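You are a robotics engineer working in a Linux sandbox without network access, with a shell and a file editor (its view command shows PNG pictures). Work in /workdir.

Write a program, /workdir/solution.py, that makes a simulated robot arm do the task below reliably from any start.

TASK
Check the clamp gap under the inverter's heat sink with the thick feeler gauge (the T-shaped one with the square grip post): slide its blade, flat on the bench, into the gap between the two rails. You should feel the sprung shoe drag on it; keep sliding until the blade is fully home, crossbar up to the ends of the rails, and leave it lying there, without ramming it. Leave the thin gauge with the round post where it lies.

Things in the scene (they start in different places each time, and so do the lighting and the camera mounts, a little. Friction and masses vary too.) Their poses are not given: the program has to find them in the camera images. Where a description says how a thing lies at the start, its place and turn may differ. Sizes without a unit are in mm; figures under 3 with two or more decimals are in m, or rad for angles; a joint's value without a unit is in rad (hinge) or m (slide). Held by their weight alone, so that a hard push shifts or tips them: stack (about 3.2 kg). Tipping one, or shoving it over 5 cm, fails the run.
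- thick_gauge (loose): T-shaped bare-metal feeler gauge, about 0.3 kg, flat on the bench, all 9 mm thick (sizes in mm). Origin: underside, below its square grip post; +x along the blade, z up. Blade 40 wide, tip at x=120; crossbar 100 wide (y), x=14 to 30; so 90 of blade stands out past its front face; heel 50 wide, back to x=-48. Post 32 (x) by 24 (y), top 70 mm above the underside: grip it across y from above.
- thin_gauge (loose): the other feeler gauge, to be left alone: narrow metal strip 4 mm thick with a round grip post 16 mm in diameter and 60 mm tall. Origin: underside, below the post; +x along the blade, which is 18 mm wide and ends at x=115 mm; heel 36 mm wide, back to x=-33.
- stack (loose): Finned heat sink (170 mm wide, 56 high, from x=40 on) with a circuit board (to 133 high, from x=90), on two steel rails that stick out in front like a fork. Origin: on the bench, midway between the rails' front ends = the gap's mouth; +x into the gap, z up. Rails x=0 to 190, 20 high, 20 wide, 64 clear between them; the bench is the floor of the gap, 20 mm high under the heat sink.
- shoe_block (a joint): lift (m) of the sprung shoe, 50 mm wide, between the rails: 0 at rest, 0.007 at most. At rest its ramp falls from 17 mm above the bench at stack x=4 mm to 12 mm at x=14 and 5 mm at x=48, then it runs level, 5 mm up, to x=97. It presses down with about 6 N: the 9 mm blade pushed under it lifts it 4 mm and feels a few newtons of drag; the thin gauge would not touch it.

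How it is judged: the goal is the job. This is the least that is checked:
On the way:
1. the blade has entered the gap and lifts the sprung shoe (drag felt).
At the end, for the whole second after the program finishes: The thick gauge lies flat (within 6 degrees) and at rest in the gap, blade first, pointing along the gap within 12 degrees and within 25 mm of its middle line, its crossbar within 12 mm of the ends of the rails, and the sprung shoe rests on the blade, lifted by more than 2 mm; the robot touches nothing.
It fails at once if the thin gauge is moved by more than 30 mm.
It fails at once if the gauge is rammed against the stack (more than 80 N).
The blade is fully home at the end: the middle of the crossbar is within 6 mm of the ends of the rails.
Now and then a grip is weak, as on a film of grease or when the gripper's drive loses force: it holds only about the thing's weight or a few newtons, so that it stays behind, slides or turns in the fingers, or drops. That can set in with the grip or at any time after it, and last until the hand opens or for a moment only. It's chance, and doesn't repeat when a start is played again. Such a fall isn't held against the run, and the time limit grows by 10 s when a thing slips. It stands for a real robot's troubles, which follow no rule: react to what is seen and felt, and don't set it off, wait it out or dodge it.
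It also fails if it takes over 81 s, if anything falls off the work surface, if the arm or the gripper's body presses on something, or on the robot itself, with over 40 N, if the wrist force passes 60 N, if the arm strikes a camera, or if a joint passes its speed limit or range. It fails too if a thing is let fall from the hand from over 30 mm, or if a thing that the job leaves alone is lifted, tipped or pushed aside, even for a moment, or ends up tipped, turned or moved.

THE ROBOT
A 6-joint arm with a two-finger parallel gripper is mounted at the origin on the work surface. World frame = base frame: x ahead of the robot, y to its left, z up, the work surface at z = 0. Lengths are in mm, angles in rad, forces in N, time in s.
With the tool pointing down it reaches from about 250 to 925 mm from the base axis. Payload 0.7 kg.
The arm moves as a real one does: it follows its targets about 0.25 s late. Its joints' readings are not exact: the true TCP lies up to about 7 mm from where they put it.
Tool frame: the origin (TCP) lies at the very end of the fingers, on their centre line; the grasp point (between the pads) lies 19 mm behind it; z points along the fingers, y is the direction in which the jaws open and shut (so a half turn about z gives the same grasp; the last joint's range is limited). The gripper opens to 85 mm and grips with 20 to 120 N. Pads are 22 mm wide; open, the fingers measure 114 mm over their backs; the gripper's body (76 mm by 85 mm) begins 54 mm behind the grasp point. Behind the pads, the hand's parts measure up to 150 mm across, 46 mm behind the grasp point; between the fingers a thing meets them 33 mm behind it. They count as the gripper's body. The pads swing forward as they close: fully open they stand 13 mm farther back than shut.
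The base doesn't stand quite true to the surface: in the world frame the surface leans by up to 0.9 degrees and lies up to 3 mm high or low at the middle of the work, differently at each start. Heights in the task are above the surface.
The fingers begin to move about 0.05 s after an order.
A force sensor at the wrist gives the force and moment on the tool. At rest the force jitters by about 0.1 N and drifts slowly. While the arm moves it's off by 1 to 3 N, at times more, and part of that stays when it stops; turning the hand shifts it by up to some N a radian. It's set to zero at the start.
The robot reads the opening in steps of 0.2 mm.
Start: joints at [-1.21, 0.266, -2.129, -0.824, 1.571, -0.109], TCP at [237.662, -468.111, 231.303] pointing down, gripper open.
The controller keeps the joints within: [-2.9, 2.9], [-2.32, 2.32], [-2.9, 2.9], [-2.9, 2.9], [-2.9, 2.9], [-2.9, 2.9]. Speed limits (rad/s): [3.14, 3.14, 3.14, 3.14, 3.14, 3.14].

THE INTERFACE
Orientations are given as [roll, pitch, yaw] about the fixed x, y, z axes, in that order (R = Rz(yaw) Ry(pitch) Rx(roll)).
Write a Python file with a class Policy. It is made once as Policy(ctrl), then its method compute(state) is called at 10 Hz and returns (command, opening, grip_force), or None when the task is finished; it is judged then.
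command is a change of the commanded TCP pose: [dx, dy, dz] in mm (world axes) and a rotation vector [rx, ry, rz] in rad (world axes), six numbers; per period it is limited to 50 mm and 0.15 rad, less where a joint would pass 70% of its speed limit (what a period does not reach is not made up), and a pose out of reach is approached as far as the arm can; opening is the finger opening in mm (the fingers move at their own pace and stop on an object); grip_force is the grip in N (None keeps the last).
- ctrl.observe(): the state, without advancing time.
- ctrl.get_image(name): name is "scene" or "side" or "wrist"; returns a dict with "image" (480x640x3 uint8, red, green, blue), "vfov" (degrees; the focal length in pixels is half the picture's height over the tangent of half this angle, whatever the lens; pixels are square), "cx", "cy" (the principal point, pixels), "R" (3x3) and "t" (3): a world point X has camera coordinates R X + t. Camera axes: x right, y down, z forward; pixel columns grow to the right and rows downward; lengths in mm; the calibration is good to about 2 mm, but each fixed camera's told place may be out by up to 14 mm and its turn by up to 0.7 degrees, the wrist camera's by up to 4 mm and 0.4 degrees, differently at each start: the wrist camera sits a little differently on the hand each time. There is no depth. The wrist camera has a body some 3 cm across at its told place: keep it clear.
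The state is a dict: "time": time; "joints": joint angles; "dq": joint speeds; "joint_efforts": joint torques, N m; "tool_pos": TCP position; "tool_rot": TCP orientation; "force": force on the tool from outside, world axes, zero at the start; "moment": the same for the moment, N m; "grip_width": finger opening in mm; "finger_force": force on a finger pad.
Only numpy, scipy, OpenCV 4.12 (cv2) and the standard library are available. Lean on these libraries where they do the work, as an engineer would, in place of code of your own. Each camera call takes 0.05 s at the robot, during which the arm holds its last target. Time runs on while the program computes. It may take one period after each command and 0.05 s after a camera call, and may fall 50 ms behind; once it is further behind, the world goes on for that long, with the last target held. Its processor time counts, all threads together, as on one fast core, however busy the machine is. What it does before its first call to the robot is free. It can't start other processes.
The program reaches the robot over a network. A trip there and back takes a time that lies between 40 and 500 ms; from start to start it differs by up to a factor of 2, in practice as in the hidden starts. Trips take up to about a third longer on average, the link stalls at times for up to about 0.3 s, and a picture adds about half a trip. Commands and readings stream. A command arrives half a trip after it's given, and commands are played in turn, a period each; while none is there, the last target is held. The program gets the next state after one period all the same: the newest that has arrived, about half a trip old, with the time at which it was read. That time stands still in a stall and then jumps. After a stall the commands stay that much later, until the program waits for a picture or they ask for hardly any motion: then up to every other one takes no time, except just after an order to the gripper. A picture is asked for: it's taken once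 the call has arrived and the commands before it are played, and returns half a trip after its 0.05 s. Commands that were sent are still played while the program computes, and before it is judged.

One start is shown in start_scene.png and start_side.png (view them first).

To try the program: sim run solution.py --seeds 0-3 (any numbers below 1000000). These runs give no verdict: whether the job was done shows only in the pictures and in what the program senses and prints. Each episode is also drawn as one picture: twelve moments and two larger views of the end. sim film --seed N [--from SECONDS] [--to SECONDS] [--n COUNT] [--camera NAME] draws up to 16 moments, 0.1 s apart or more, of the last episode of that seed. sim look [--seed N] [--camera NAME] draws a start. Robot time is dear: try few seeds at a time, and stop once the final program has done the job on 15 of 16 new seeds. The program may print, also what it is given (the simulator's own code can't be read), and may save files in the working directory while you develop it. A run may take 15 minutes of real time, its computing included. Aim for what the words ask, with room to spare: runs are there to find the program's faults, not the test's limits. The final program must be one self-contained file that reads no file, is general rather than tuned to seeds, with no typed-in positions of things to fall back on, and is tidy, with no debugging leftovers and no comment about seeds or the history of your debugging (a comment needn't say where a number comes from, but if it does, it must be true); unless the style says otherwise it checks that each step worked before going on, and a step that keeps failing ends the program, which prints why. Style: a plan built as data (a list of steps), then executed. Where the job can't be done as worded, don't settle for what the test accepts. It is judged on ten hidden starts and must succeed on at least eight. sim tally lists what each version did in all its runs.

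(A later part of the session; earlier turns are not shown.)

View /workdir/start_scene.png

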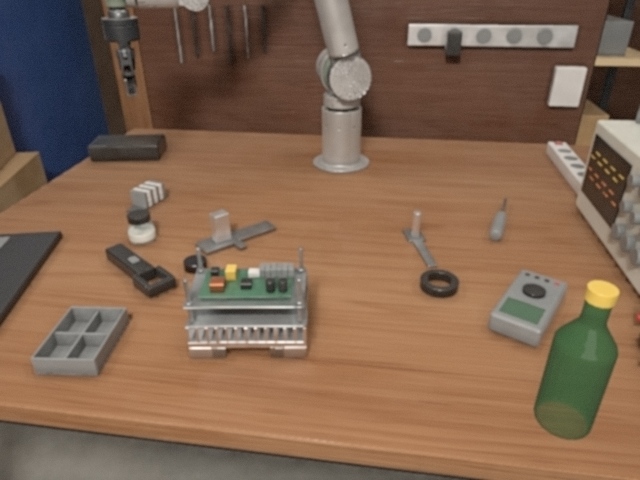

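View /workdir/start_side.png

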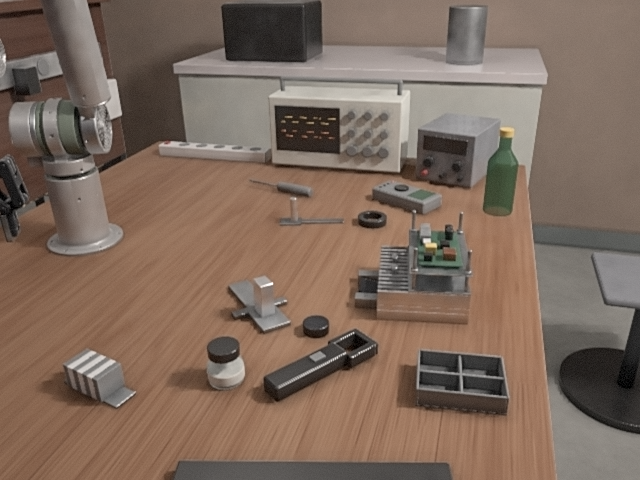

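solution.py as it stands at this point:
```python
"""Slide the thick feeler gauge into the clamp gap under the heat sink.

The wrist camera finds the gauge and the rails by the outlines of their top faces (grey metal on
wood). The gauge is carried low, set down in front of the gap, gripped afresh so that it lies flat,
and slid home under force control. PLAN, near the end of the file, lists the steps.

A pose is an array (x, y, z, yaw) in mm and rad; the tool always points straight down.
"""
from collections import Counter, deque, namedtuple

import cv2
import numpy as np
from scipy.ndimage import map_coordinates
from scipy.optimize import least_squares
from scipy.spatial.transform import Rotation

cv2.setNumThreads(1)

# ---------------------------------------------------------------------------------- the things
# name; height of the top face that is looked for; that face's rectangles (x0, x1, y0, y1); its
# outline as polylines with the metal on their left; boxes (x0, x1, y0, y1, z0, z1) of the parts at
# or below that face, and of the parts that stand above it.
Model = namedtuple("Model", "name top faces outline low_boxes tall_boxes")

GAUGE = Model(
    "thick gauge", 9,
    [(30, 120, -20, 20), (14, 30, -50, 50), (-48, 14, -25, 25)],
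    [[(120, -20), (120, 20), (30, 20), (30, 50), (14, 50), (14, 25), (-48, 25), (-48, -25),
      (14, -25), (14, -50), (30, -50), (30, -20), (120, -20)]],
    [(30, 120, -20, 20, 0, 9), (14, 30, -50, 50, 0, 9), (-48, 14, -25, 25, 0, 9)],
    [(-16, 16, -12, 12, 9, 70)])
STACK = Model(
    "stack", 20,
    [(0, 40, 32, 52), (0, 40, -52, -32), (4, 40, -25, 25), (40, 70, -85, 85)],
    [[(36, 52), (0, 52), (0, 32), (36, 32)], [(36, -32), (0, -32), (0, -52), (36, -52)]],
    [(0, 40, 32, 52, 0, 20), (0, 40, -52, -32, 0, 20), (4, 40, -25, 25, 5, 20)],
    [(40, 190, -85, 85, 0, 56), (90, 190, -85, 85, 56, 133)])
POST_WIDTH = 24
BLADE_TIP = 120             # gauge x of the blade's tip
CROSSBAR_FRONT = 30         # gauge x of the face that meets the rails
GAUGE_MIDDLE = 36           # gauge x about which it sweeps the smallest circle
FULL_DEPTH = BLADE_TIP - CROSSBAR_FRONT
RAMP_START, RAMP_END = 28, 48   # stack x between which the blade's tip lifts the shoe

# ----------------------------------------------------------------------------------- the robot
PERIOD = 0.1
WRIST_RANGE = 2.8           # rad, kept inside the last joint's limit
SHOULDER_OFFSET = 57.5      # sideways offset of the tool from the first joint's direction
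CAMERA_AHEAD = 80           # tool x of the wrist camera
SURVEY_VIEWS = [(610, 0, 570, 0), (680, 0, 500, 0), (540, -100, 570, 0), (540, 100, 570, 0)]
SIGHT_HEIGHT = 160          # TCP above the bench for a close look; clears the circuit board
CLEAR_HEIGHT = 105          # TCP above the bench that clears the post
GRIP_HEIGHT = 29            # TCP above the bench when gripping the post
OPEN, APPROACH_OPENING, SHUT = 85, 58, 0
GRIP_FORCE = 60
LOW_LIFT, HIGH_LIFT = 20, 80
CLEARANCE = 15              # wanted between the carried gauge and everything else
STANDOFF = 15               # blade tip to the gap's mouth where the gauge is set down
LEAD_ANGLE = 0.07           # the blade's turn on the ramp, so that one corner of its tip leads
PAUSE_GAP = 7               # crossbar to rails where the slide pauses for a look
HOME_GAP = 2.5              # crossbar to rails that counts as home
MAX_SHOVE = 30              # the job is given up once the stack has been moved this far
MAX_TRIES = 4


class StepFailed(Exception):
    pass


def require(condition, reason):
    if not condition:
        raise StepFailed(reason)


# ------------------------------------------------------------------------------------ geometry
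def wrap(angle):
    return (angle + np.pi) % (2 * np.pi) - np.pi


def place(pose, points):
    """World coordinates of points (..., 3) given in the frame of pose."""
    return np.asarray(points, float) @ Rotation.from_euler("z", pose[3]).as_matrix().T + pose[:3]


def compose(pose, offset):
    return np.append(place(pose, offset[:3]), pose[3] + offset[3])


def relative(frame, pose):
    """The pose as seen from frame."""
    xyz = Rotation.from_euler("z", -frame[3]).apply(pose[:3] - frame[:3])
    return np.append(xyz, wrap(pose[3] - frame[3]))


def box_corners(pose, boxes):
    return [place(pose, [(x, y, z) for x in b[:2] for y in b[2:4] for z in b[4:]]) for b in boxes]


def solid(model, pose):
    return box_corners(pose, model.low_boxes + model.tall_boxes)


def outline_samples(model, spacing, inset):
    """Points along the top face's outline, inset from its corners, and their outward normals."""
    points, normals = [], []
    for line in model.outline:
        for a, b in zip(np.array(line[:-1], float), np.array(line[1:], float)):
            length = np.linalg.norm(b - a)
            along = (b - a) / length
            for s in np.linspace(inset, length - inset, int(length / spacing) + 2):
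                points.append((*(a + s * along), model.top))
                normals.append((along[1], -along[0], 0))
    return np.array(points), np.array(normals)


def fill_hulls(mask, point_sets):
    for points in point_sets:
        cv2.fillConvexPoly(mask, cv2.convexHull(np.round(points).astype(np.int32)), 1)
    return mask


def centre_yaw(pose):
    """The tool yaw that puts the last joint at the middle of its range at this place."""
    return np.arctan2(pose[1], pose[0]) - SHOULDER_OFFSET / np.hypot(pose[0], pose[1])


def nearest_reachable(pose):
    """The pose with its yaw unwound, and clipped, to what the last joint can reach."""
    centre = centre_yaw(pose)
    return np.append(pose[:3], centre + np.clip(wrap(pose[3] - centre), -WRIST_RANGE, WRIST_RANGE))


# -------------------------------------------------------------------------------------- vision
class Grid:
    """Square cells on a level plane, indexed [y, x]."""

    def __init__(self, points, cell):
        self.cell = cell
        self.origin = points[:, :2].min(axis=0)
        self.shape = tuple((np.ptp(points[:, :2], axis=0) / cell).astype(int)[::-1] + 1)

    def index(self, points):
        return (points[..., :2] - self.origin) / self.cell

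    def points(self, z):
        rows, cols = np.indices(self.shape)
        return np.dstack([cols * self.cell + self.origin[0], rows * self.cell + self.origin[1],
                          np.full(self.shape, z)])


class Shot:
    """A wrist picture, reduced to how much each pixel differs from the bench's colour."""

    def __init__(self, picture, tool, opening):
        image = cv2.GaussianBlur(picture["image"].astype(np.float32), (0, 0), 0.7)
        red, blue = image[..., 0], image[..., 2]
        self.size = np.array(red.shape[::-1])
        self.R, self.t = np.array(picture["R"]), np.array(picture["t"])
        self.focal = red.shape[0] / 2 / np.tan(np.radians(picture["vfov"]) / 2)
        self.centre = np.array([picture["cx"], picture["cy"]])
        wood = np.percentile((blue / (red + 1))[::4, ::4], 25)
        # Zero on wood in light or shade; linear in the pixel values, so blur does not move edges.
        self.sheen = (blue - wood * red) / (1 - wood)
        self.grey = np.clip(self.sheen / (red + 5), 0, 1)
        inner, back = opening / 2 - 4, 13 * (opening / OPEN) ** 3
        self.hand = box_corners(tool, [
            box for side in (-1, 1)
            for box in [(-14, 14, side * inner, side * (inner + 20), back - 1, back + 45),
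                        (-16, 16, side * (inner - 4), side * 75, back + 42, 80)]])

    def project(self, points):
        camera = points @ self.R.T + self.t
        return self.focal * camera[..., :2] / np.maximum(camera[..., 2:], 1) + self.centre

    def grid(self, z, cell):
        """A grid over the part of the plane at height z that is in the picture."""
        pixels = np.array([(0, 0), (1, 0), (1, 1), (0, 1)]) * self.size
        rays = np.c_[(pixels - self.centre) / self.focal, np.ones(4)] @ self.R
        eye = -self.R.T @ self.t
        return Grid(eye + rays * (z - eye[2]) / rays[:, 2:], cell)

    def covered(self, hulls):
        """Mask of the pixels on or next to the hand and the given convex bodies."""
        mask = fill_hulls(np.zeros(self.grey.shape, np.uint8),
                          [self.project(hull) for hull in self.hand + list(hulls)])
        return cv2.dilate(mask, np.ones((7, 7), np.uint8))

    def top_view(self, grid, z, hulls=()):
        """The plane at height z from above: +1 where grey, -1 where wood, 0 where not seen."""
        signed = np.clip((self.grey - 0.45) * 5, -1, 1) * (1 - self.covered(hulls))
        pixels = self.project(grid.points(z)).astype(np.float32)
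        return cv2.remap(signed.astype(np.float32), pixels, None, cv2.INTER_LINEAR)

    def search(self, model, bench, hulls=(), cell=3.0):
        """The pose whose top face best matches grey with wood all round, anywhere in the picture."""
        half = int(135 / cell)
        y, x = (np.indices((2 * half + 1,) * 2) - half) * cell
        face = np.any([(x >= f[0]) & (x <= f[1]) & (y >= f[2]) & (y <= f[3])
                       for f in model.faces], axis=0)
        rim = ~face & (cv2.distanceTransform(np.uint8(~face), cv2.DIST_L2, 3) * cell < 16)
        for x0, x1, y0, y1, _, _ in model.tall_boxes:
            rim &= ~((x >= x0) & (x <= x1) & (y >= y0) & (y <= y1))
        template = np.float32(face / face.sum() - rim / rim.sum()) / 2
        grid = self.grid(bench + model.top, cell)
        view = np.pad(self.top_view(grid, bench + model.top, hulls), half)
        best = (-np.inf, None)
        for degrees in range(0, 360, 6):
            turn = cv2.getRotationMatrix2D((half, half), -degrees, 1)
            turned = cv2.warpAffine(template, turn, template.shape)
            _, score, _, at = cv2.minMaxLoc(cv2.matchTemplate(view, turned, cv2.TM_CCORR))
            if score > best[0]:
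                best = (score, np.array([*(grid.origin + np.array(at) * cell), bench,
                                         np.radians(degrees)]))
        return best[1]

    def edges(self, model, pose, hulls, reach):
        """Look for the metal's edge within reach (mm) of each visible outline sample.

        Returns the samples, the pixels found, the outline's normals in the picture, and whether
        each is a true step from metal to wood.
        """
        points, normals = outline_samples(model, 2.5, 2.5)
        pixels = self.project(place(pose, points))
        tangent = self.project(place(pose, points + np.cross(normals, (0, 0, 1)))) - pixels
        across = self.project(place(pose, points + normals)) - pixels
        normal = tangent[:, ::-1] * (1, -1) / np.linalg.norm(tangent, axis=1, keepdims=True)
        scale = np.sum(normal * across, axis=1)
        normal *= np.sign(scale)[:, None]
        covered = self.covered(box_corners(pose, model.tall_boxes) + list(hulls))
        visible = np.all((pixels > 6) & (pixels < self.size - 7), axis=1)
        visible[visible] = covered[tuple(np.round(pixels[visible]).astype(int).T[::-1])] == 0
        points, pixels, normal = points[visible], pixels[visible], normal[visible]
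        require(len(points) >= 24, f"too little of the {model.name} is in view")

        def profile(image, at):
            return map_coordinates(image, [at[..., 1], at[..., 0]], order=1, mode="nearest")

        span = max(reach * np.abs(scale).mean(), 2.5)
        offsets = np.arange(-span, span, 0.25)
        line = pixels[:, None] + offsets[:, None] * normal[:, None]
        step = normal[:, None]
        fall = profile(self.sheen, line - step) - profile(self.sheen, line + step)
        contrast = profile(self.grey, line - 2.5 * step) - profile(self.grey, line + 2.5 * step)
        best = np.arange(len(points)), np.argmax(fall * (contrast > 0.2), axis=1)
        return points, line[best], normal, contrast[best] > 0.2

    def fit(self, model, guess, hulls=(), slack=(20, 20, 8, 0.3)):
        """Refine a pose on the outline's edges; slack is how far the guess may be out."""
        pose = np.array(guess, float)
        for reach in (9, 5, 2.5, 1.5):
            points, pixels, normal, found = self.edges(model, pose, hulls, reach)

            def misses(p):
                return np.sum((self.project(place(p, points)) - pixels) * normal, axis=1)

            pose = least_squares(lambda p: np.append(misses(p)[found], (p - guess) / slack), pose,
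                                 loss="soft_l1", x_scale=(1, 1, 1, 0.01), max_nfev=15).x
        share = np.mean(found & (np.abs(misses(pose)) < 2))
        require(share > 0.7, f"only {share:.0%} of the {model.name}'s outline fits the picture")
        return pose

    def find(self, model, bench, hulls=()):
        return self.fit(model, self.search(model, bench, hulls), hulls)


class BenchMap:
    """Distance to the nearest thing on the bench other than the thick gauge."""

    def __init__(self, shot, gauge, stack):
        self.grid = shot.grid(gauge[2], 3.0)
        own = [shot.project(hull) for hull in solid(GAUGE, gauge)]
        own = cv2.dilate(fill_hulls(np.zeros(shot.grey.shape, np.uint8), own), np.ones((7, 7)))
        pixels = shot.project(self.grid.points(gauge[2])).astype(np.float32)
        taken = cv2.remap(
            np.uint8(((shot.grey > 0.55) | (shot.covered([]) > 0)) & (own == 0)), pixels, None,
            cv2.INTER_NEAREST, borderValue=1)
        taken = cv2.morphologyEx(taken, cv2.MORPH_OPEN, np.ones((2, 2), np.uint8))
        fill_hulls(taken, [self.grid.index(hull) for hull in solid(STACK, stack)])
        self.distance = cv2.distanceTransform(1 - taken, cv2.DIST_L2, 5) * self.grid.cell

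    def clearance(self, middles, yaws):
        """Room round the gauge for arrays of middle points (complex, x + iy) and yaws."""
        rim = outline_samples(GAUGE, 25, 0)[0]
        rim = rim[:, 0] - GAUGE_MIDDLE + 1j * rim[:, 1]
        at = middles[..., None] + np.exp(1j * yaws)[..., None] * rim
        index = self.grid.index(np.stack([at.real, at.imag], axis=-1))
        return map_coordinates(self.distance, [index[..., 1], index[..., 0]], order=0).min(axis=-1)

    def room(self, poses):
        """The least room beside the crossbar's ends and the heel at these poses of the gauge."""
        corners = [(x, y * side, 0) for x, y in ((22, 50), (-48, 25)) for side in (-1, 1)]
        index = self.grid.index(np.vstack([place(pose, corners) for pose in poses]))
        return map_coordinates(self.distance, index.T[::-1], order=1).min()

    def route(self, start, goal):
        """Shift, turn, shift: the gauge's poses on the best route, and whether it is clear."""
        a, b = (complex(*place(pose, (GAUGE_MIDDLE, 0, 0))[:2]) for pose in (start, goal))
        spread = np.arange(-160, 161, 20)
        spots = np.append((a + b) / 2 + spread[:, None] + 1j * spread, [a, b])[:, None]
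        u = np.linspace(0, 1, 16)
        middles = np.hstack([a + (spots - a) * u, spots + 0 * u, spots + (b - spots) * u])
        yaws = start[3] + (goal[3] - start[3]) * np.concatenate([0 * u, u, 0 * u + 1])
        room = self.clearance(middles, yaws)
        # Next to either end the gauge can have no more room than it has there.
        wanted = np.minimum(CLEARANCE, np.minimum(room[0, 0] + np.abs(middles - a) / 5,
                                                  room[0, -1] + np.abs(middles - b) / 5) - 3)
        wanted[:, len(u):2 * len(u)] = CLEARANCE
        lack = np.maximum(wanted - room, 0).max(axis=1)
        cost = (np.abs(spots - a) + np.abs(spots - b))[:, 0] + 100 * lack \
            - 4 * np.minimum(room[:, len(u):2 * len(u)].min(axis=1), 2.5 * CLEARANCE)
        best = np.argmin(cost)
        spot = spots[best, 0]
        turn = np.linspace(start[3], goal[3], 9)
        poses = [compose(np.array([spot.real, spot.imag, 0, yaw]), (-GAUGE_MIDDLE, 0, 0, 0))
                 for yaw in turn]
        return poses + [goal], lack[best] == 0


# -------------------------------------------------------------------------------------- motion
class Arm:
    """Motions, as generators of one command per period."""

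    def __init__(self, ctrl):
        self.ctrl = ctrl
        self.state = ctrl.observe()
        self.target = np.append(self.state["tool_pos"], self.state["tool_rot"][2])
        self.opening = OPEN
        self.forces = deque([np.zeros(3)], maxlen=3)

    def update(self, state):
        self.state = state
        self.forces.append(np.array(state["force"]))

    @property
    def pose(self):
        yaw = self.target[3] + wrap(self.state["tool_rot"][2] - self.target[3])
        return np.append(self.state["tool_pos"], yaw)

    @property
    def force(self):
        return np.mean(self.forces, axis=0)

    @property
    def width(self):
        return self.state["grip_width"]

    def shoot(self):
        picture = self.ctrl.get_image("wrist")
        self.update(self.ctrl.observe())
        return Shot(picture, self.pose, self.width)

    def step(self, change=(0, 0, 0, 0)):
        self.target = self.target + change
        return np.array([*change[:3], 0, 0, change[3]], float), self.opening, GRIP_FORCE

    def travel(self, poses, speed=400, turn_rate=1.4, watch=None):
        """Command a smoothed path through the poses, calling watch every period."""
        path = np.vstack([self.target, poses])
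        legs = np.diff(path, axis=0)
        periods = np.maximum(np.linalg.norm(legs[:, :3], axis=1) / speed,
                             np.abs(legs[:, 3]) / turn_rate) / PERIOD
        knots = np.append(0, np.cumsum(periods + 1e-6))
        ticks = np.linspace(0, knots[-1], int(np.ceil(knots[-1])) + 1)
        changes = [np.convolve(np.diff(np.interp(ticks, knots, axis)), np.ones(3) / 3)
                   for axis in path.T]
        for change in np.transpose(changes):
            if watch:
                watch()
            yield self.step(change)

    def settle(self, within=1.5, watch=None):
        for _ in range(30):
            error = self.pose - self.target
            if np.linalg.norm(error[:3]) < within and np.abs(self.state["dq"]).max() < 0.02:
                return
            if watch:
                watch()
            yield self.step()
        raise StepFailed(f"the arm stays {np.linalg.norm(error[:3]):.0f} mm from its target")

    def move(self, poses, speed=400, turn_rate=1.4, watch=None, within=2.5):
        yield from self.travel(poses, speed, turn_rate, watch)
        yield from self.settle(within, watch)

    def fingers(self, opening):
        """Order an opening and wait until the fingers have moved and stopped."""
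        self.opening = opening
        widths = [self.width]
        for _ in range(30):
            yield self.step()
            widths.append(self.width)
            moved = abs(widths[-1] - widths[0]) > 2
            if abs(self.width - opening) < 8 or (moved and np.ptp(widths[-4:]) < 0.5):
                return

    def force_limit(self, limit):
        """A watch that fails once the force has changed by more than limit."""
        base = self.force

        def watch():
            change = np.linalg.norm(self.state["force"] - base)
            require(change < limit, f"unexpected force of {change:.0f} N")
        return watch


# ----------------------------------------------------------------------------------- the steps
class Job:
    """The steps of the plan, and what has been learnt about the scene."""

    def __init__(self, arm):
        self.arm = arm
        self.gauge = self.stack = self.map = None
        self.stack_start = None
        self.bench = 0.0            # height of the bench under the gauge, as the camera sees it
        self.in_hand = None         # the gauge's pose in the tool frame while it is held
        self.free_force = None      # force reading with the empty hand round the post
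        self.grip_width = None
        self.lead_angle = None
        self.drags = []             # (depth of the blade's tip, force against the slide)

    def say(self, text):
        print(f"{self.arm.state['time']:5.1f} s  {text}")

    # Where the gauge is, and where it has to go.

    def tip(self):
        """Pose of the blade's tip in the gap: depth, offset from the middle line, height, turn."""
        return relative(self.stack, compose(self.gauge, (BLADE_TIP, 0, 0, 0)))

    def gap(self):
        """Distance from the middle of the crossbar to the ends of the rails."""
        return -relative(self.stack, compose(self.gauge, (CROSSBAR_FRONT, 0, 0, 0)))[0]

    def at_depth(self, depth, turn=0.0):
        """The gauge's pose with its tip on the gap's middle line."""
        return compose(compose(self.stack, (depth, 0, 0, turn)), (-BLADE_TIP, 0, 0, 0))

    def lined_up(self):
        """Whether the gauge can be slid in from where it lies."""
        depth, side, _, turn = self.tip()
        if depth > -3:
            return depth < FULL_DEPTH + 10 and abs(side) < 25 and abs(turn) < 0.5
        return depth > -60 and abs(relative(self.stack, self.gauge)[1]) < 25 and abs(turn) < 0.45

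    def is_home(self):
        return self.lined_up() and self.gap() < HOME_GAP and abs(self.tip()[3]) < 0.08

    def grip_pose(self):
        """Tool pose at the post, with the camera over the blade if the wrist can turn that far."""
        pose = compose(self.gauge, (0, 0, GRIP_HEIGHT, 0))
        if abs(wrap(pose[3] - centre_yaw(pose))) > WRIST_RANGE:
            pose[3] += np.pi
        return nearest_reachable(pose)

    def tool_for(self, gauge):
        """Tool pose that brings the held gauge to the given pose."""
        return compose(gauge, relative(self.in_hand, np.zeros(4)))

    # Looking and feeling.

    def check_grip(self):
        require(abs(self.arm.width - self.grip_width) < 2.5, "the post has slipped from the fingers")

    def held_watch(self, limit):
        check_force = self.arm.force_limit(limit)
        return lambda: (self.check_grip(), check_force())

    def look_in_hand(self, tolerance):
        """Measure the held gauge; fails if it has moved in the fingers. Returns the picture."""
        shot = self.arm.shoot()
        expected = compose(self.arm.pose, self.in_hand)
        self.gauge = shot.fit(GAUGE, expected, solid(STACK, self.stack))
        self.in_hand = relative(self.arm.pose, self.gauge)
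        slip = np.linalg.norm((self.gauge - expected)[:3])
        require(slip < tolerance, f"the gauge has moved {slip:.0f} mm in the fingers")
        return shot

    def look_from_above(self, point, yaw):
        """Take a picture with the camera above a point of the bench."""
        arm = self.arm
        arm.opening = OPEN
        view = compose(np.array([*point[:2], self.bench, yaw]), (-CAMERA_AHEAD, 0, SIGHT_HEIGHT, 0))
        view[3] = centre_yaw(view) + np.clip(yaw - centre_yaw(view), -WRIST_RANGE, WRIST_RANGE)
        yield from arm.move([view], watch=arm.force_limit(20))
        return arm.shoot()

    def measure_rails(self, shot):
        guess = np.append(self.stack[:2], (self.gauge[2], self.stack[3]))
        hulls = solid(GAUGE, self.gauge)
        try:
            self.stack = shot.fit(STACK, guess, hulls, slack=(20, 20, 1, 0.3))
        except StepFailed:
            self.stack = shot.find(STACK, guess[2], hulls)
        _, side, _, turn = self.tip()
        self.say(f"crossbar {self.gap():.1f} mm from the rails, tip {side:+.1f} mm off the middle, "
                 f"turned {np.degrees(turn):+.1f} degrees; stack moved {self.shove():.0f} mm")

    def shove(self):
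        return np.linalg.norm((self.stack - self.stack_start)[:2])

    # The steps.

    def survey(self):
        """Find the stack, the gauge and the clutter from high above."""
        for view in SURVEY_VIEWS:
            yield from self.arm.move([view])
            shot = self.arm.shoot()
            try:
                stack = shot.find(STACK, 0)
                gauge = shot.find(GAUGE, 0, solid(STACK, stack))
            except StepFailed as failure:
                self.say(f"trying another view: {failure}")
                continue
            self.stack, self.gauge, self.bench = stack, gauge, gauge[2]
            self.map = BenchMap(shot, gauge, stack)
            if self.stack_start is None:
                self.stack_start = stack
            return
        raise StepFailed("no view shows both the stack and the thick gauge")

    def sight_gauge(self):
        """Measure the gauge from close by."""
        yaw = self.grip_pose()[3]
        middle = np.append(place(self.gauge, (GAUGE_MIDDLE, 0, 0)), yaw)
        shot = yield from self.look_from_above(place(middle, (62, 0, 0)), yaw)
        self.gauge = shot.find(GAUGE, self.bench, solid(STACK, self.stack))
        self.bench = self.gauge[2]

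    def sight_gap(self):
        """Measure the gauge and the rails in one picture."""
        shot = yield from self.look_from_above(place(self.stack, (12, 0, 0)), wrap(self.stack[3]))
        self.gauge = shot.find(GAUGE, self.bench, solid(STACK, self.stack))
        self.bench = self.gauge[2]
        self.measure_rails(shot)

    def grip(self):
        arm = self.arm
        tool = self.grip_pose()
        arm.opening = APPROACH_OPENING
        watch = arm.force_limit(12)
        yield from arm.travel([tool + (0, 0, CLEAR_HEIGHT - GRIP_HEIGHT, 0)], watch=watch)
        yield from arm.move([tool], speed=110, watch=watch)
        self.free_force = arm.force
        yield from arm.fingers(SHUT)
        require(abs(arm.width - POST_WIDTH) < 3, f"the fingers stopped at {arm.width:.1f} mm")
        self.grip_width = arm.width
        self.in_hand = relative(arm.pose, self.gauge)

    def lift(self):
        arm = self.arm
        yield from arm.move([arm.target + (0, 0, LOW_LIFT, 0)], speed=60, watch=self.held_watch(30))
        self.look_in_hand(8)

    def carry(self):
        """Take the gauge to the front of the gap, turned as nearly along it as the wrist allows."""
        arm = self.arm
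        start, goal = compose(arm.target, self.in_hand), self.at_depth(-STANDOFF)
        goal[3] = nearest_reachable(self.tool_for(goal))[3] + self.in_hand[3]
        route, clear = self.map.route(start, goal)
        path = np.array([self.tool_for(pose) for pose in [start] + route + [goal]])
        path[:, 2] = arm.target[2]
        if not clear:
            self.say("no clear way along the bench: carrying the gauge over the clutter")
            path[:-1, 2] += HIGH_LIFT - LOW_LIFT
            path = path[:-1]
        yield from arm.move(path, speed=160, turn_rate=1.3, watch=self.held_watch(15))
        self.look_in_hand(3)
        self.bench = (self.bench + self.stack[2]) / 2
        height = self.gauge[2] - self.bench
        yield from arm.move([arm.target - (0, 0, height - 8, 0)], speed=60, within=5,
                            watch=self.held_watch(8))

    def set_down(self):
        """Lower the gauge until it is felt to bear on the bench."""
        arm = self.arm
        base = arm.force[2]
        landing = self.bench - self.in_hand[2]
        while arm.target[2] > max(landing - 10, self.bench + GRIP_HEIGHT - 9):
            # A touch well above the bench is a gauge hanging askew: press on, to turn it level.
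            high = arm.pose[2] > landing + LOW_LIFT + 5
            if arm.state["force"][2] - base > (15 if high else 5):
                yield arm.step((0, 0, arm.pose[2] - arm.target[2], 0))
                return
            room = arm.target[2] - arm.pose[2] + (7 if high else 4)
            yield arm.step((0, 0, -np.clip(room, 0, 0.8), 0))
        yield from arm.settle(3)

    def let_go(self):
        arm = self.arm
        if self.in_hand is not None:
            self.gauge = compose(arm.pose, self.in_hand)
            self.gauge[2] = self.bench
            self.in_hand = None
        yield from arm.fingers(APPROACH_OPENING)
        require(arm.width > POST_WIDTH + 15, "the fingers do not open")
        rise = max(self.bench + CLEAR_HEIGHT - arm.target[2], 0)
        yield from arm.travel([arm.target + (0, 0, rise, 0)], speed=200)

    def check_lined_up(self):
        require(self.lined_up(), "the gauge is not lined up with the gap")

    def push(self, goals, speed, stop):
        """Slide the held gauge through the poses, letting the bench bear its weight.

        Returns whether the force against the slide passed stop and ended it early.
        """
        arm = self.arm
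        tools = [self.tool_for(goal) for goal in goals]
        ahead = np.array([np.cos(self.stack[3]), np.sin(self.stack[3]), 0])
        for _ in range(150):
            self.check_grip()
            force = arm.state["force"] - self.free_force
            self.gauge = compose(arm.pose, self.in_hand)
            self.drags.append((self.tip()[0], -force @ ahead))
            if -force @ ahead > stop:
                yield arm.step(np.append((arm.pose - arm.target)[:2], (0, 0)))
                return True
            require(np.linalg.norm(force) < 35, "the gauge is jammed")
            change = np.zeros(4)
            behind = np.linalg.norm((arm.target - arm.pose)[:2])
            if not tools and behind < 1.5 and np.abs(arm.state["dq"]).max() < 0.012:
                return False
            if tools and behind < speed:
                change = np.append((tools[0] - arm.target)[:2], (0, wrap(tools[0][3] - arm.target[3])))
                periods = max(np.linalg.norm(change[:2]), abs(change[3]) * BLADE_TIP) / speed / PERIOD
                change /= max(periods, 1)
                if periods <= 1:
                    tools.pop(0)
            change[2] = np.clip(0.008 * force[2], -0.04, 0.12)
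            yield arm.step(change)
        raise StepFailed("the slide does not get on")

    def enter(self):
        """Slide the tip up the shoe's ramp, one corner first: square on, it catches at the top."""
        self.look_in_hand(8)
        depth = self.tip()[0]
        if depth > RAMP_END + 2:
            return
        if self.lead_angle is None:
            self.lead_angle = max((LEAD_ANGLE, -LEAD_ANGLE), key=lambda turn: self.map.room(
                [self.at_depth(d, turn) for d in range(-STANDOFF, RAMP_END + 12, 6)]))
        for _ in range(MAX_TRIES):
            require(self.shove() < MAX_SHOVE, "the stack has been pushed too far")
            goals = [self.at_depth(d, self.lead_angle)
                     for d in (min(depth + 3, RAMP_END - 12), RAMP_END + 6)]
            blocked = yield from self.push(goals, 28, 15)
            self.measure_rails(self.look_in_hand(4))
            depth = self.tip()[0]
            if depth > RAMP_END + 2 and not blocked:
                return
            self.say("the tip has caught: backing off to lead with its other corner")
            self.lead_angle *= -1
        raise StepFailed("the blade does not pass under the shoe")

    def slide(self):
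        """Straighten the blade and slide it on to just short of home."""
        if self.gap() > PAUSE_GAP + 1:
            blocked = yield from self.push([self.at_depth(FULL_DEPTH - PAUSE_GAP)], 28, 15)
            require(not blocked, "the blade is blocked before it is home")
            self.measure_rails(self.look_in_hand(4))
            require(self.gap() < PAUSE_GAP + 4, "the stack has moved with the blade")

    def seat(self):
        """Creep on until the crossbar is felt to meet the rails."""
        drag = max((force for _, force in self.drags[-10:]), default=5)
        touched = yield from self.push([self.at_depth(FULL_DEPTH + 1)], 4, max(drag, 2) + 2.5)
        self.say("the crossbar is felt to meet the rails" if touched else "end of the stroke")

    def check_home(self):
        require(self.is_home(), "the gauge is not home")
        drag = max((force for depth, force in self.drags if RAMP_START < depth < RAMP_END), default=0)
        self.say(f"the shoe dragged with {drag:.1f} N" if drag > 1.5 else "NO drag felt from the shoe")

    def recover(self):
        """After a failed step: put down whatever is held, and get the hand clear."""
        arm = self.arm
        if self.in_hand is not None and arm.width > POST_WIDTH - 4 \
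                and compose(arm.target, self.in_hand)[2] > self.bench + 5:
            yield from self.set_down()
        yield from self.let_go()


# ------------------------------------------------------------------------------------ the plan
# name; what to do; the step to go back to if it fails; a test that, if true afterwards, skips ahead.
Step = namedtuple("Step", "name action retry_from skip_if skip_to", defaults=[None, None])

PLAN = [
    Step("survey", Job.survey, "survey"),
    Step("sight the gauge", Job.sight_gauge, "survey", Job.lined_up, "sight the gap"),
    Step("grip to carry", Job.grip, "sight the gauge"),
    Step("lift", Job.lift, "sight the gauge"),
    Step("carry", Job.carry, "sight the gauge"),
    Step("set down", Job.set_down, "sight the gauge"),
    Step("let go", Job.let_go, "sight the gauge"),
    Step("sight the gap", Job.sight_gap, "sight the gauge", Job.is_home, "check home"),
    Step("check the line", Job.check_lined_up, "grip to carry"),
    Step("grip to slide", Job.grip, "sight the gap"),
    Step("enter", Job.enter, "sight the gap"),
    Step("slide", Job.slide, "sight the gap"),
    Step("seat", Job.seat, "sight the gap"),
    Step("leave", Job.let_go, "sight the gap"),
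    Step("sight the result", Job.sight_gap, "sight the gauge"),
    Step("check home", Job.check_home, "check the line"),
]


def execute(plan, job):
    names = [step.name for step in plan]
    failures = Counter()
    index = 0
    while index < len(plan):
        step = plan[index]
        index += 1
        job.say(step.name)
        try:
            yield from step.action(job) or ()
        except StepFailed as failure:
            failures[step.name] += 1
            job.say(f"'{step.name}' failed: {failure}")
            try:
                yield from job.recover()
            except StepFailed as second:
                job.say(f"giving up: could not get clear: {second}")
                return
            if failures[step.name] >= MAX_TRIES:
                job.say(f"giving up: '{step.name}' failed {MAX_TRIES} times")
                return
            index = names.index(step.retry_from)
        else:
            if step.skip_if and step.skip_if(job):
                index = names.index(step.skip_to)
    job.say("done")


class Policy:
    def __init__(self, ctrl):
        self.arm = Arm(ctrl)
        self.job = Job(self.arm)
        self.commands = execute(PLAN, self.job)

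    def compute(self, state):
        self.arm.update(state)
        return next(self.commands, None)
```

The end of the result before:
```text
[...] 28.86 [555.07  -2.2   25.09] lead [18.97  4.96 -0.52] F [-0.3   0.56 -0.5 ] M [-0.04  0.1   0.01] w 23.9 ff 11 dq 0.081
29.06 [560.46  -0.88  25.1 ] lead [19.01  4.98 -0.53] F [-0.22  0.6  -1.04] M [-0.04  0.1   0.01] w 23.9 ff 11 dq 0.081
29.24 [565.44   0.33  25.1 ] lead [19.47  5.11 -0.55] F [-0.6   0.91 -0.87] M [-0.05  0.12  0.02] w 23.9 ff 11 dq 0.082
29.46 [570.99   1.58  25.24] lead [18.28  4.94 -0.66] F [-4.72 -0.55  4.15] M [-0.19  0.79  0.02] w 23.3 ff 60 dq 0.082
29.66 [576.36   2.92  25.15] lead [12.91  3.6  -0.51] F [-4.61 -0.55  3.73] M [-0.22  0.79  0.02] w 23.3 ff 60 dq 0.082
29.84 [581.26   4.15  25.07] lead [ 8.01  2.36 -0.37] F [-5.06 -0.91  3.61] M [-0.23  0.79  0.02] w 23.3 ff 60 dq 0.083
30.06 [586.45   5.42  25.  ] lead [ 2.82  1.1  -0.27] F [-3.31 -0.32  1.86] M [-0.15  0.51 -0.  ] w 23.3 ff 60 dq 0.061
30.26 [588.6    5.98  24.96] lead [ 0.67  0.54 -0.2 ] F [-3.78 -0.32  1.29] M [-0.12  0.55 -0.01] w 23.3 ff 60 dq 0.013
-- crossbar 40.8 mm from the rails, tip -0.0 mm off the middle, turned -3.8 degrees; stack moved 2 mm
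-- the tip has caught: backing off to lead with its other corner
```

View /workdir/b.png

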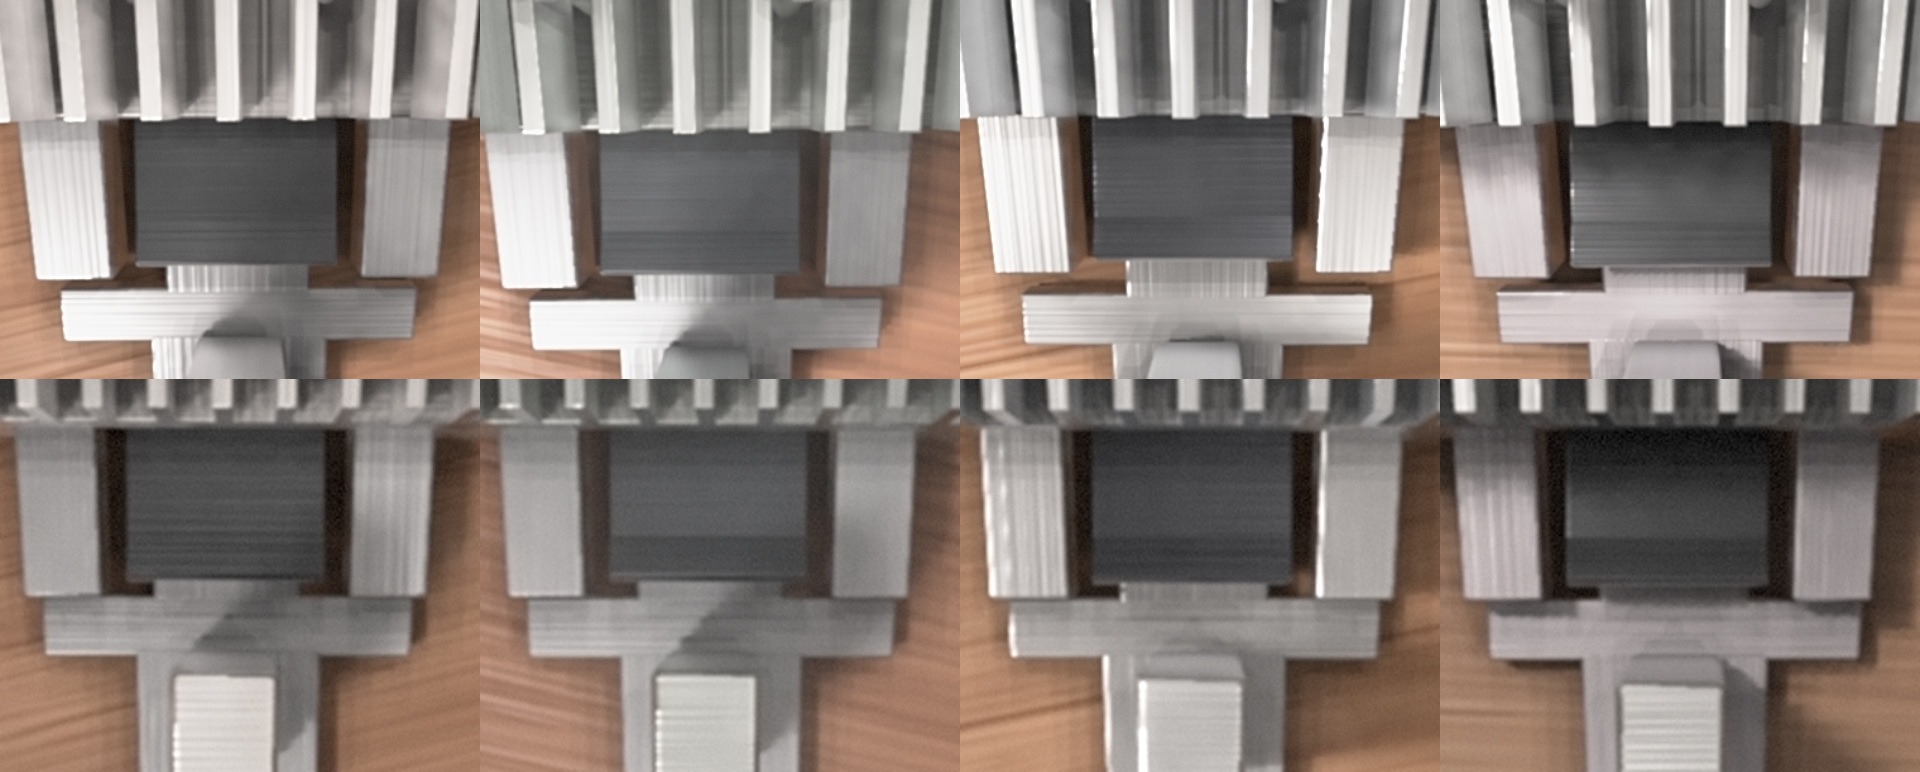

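```bash
cd /workdir; python3 - <<'E'
s=open('solution.py').read()
def rep(a,b):
    global s
    assert s.count(a)==1,a
    s=s.replace(a,b)
def between(a,b,new):
    global s
    i=s.index(a); j=s.index(b,i); s=s[:i]+new+s[j:]
between("    def push(self","    def slide(self",'''    def push(self, goals, speed, stop):
        """Slide the held gauge through the poses, steering its height to rest it lightly on the bench.

        Returns whether the force against the slide passed stop and ended it early.
        """
        arm = self.arm
        tools = [self.tool_for(goal) for goal in goals]
        ahead = np.array([np.cos(self.stack[3]), np.sin(self.stack[3]), 0])
        waited = 0
        while waited < 25:
            self.check_grip()
            force = arm.state["force"] - self.free_force
            self.gauge = compose(arm.pose, self.in_hand)
            self.drags.append((self.tip()[0], -force @ ahead))
            if -force @ ahead > stop:
                yield arm.step(np.append((arm.pose - arm.target)[:2], (0, 0)))
                return True
            require(np.linalg.norm(force) < 35, "the gauge is jammed")
            lag = (arm.target - arm.pose)[:3] @ ahead
            if not tools and arm.still and (abs(lag) < 1.5 or waited > 12):
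                return False
            if not tools or lag > speed + 1:
                waited += 1
                yield arm.step()
                continue
            waited = 0
            left = np.append((tools[0] - arm.target)[:2], (0, wrap(tools[0][3] - arm.target[3])))
            distance = max(np.linalg.norm(left[:2]), abs(left[3]) * BLADE_TIP, 1e-6)
            stride = min(distance, speed * PERIOD)
            if stride == distance:
                tools.pop(0)
            slope = np.clip(0.0045 * (force[2] + 1), -0.018, 0.036)
            yield arm.step((left / distance + (0, 0, slope, 0)) * stride)
        raise StepFailed("the slide does not get on")

    def enter(self):
        """Slide the tip up the shoe's ramp, one corner first: square on, it catches at the top."""
        self.look_in_hand(8)
        if self.lead_angle is None:
            self.lead_angle = max((LEAD_ANGLE, -LEAD_ANGLE), key=lambda turn: self.map.room(
                [self.at_depth(depth, turn) for depth in range(-STANDOFF, RAMP_END + 12, 6)]))
        for _ in range(MAX_TRIES):
            if self.tip()[0] > RAMP_END + 2:
                return
            require(self.shove() < MAX_SHOVE, "the stack has been pushed too far")
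            stack_before = self.stack
            depths = min(self.tip()[0], RAMP_END - 10), RAMP_END + 7
            blocked = yield from self.push([self.at_depth(d, self.lead_angle) for d in depths], 28, 15)
            self.measure_rails(self.look_in_hand(4))
            if blocked or relative(stack_before, self.stack)[0] > 3:
                self.say("the tip has caught: leading with its other corner from here on")
                self.lead_angle *= -1
        require(self.tip()[0] > RAMP_END + 2, "the blade does not pass under the shoe")

''')
rep("FULL_DEPTH + 1)], 4,","FULL_DEPTH + 2.5)], 4,")
rep('''    def shoot(self):''','''    @property
    def still(self):
        return np.abs(self.state["dq"]).max() < 0.02

    def shoot(self):''')
rep('''< within and np.abs(self.state["dq"]).max() < 0.02:''','''< within and self.still:''')
rep('''        self.grey = np.clip(''','''        self.brightness = np.log(image.sum(axis=2) + 10)
        self.grey = np.clip(''')
rep('''    def find(self, model''','''    def shoe_front(self, gauge):
        """Gauge x at which the bright blade passes under the dark shoe, when it is nearly home."""
        xs = np.arange(CROSSBAR_FRONT - 2, CROSSBAR_FRONT + 20, 0.25)
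        points = [[(x, y, STACK.top + 2) for y in range(-12, 13, 2)] for x in xs]
        profile = sample(self.brightness, self.project(place(gauge, points))).mean(axis=1)
        fall = profile[:-6] - profile[6:]
        require(fall.max() > 0.1, "the shoe is not seen on the blade")
        return xs[np.argmax(fall) + 3]

    def find(self, model''')
rep('''        def profile(image, at):
            return map_coordinates(image, [at[..., 1], at[..., 0]], order=1, mode="nearest")

''','')
s=s.replace("profile(self.","sample(self.")
rep('''def fill_hulls(''','''def sample(image, at):
    """Interpolated values of an image at (column, row) positions."""
    return map_coordinates(image, [at[..., 1], at[..., 0]], order=1, mode="nearest")


def fill_hulls(''')
rep('''        index = self.grid.index(np.stack([at.real, at.imag], axis=-1))
        return map_coordinates(self.distance, [index[..., 1], index[..., 0]], order=0).min(axis=-1)
''','''        return sample(self.distance, self.grid.index(np.stack([at.real, at.imag], -1))).min(axis=-1)
''')
rep('''        index = self.grid.index(np.vstack([place(pose, corners) for pose in poses]))
        return map_coordinates(self.distance, index.T[::-1], order=1).min()
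''','''        points = np.vstack([place(pose, corners) for pose in poses])
        return sample(self.distance, self.grid.index(points)).min()
''')
rep('''        _, side, _, turn = self.tip()
        self.say(f"crossbar''','''        if self.lined_up() and self.gap() < 5:
            # So near home the crossbar hides the ends of the rails; the shoe marks their place.
            gap = shot.shoe_front(self.gauge) - SHOE_FRONT - CROSSBAR_FRONT
            self.stack = compose(self.stack, (gap - self.gap(), 0, 0, 0))
        _, side, _, turn = self.tip()
        self.say(f"crossbar''')
rep('''RAMP_START, RAMP''','''SHOE_FRONT = 4              # stack x of the shoe's front edge
RAMP_START, RAMP''')
rep('''        self.in_hand = relative(arm.pose, self.gauge)

    def lift''','''        self.in_hand = relative(arm.pose, self.gauge)

    def lift''')
open('solution.py','w').write(s)
E
cat > an2.py <<'E'
import pickle,sys
from solution import *
for f in ('1982796','1982646','1982895','1982504'):
    L=pickle.load(open(f'd/r_{f}.pkl','rb'))
    for i in (len(L['pics'])-2,len(L['pics'])-1):
        F={m:p for n,m,g,p,h in L['fits'] if n==i}; s=Shot(*L['pics'][i])
        print(f,i,s.shoe_front(F['thick gauge'])-34,-relative(F['stack'],F['thick gauge'])[0]-30)
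E
python3 an2.py; cat solution.py tail.py > dev.py; sim run dev.py --seeds 4-8 | grep -v '  fit'
```

```text
1982796 7 6.5 6.366653550010945
1982796 8 0.25 -0.2448157329750913
1982646 8 7.0 6.902966184820535
1982646 9 0.5 0.6261613028625632
1982895 7 9.75 9.653807620186889
1982895 8 0.25 -0.5660174820256749
1982504 7 4.5 6.795395508320283
1982504 8 -4.75 0.548767224114588
seed 4: ran (43.18 s, 0.42 s of it while the program computed)
  peaks (forces smoothed over 0.04 s; joint_speed as a share of its limit): {'wrist_N': 18.07, 'joint_speed': 0.41}
  printed:
      0.0 s  survey
      3.7 s  sight the gauge
      7.3 s  grip to carry
     10.7 s  lift
     13.0 s  carry
     17.7 s  set down
     20.6 s  let go
     21.9 s  sight the gap
     24.3 s  crossbar 106.5 mm from the rails, tip -0.8 mm off the middle, turned -0.2 degrees; stack moved 3 mm
     24.3 s  check the line
     24.3 s  grip to slide
     27.8 s  enter
     32.9 s  crossbar 35.9 mm from the rails, tip -0.2 mm off the middle, turned -4.0 degrees; stack moved 4 mm
     32.9 s  slide
     35.8 s  crossbar 6.8 mm from the rails, tip +0.0 mm off the middle, turned +0.1 degrees; stack moved 4 mm
     35.8 s  seat
     38.2 s  the crossbar is felt to meet the rails
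     38.2 s  leave
     39.6 s  sight the result
     41.6 s  crossbar 0.5 mm from the rails, tip -0.4 mm off the middle, turned -0.1 degrees; stack moved 5 mm
     41.6 s  check home
     41.6 s  the shoe dragged with 3.5 N
     41.6 s  done
    d/r_1995543.pkl
seed 5: ran (42.55 s, 0.44 s of it while the program computed)
  peaks (forces smoothed over 0.04 s; joint_speed as a share of its limit): {'wrist_N': 19.02, 'joint_speed': 0.43}
  printed:
      0.0 s  survey
      3.6 s  sight the gauge
      7.0 s  grip to carry
     10.3 s  lift
     12.4 s  carry
     17.8 s  set down
     20.4 s  let go
     21.6 s  sight the gap
     24.0 s  crossbar 104.7 mm from the rails, tip -1.8 mm off the middle, turned -0.3 degrees; stack moved 2 mm
     24.0 s  check the line
     24.0 s  grip to slide
     27.4 s  enter
     32.5 s  crossbar 35.6 mm from the rails, tip -1.2 mm off the middle, turned +4.0 degrees; stack moved 2 mm
     32.5 s  slide
     35.1 s  crossbar 6.6 mm from the rails, tip -0.1 mm off the middle, turned -0.0 degrees; stack moved 2 mm
     35.1 s  seat
     37.5 s  the crossbar is felt to meet the rails
     37.5 s  leave
     39.0 s  sight the result
     41.0 s  crossbar -0.0 mm from the rails, tip -0.0 mm off the middle, turned +0.0 degrees; stack moved 4 mm
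     41.0 s  check home
     41.0 s  the shoe dragged with 3.7 N
     41.0 s  done
    d/r_1995469.pkl
seed 6: ran (41.92 s, 0.52 s of it while the program computed)
  peaks (forces smoothed over 0.04 s; joint_speed as a share of its limit): {'wrist_N': 18.35, 'joint_speed': 0.43}
  printed:
      0.0 s  survey
      3.5 s  sight the gauge
      6.8 s  grip to carry
      9.8 s  lift
     11.6 s  carry
     11.6 s  no clear way along the bench: carrying the gauge over the clutter
     19.4 s  set down
     22.0 s  let go
     23.2 s  sight the gap
     25.1 s  crossbar 107.5 mm from the rails, tip -1.1 mm off the middle, turned -0.5 degrees; stack moved 2 mm
     25.1 s  check the line
     25.1 s  grip to slide
     28.4 s  enter
     33.2 s  crossbar 35.9 mm from the rails, tip -0.0 mm off the middle, turned -3.8 degrees; stack moved 3 mm
     33.2 s  slide
     35.3 s  crossbar 6.7 mm from the rails, tip +0.2 mm off the middle, turned +0.2 degrees; stack moved 3 mm
     35.3 s  seat
     37.5 s  the crossbar is felt to meet the rails
     37.5 s  leave
     38.7 s  sight the result
     40.4 s  crossbar 0.5 mm from the rails, tip -0.7 mm off the middle, turned -0.0 degrees; stack moved 4 mm
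     40.4 s  check home
     40.4 s  the shoe dragged with 4.0 N
     40.4 s  done
    d/r_1995541.pkl
seed 7: ran (72.62 s, 0.48 s of it while the program computed)
  peaks (forces smoothed over 0.04 s; joint_speed as a share of its limit): {'wrist_N': 18.93, 'joint_speed': 0.43}
  printed:
      0.0 s  survey
      3.6 s  sight the gauge
      6.9 s  grip to carry
     10.1 s  lift
     12.4 s  carry
     18.2 s  set down
     20.7 s  let go
     22.0 s  sight the gap
     24.1 s  crossbar 108.0 mm from the rails, tip -2.3 mm off the middle, turned +0.1 degrees; stack moved 5 mm
     24.1 s  check the line
     24.1 s  grip to slide
     27.5 s  enter
     32.5 s  crossbar 37.9 mm from the rails, tip -0.7 mm off the middle, turned +4.3 degrees; stack moved 6 mm
     32.5 s  slide
     35.0 s  crossbar 6.7 mm from the rails, tip -0.8 mm off the middle, turned +0.0 degrees; stack moved 6 mm
     35.0 s  seat
     37.5 s  the crossbar is felt to meet the rails
     37.5 s  leave
     38.9 s  sight the result
     40.8 s  crossbar 4.7 mm from the rails, tip +1.3 mm off the middle, turned +0.2 degrees; stack moved 9 mm
     40.8 s  check home
     40.8 s  'check home' failed: the gauge is not home
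     41.7 s  check the line
     41.7 s  grip to slide
     45.1 s  enter
     45.8 s  slide
     45.8 s  seat
     48.0 s  end of the stroke
     48.0 s  leave
     49.3 s  sight the result
     51.3 s  crossbar 5.0 mm from the rails, tip +0.0 mm off the middle, turned +0.3 degrees; stack moved 9 mm
     51.3 s  check home
     51.3 s  'check home' failed: the gauge is not home
     52.2 s  check the line
     52.2 s  grip to slide
     55.4 s  enter
     56.0 s  slide
     56.0 s  seat
     57.1 s  the crossbar is felt to meet the rails
     57.1 s  leave
     58.4 s  sight the result
     60.4 s  crossbar 4.7 mm from the rails, tip +1.0 mm off the middle, turned +0.3 degrees; stack moved 9 mm
     60.4 s  check home
     60.4 s  'check home' failed: the gauge is not home
     61.4 s  check the line
     61.4 s  grip to slide
     64.7 s  enter
     65.4 s  slide
     65.4 s  seat
     66.7 s  the crossbar is felt to meet the rails
     66.7 s  leave
     68.0 s  sight the result
     70.0 s  crossbar 4.7 mm from the rails, tip +1.4 mm off the middle, turned +0.0 degrees; stack moved 10 mm
     70.0 s  check home
     70.0 s  'check home' failed: the gauge is not home
     70.9 s  giving up: 'check home' failed 4 times
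    d/r_2000629.pkl
seed 8: ran (43.44 s, 0.37 s of it while the program computed)
  peaks (forces smoothed over 0.04 s; joint_speed as a share of its limit): {'wrist_N': 16.37, 'joint_speed': 0.42}
  printed:
      0.0 s  survey
      3.6 s  sight the gauge
      7.7 s  grip to carry
     11.0 s  lift
     13.1 s  carry
     19.5 s  set down
     21.7 s  let go
     22.9 s  sight the gap
     25.1 s  crossbar 105.7 mm from the rails, tip -2.5 mm off the middle, turned +0.6 degrees; stack moved 3 mm
     25.1 s  check the line
     25.1 s  grip to slide
     28.5 s  enter
     33.5 s  crossbar 35.9 mm from the rails, tip -1.0 mm off the middle, turned -4.0 degrees; stack moved 4 mm
     33.5 s  slide
     36.1 s  crossbar 6.5 mm from the rails, tip +0.0 mm off the middle, turned +0.1 degrees; stack moved 4 mm
     36.1 s  seat
     38.5 s  the crossbar is felt to meet the rails
     38.5 s  leave
     39.8 s  sight the result
     41.9 s  crossbar 0.7 mm from the rails, tip -1.2 mm off the middle, turned +0.2 degrees; stack moved 6 mm
     41.9 s  check home
     41.9 s  the shoe dragged with 3.5 N
     41.9 s  done
    d/r_2000461.pkl
seed 4 drawn, picture: /workdir/pics/film_16_4.png
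seed 5 drawn, picture: /workdir/pics/film_16_5.png
seed 6 drawn, picture: /workdir/pics/film_16_6.png
seed 7 drawn, picture: /workdir/pics/film_16_7.png
seed 8 drawn, picture: /workdir/pics/film_16_8.png
5 run
```

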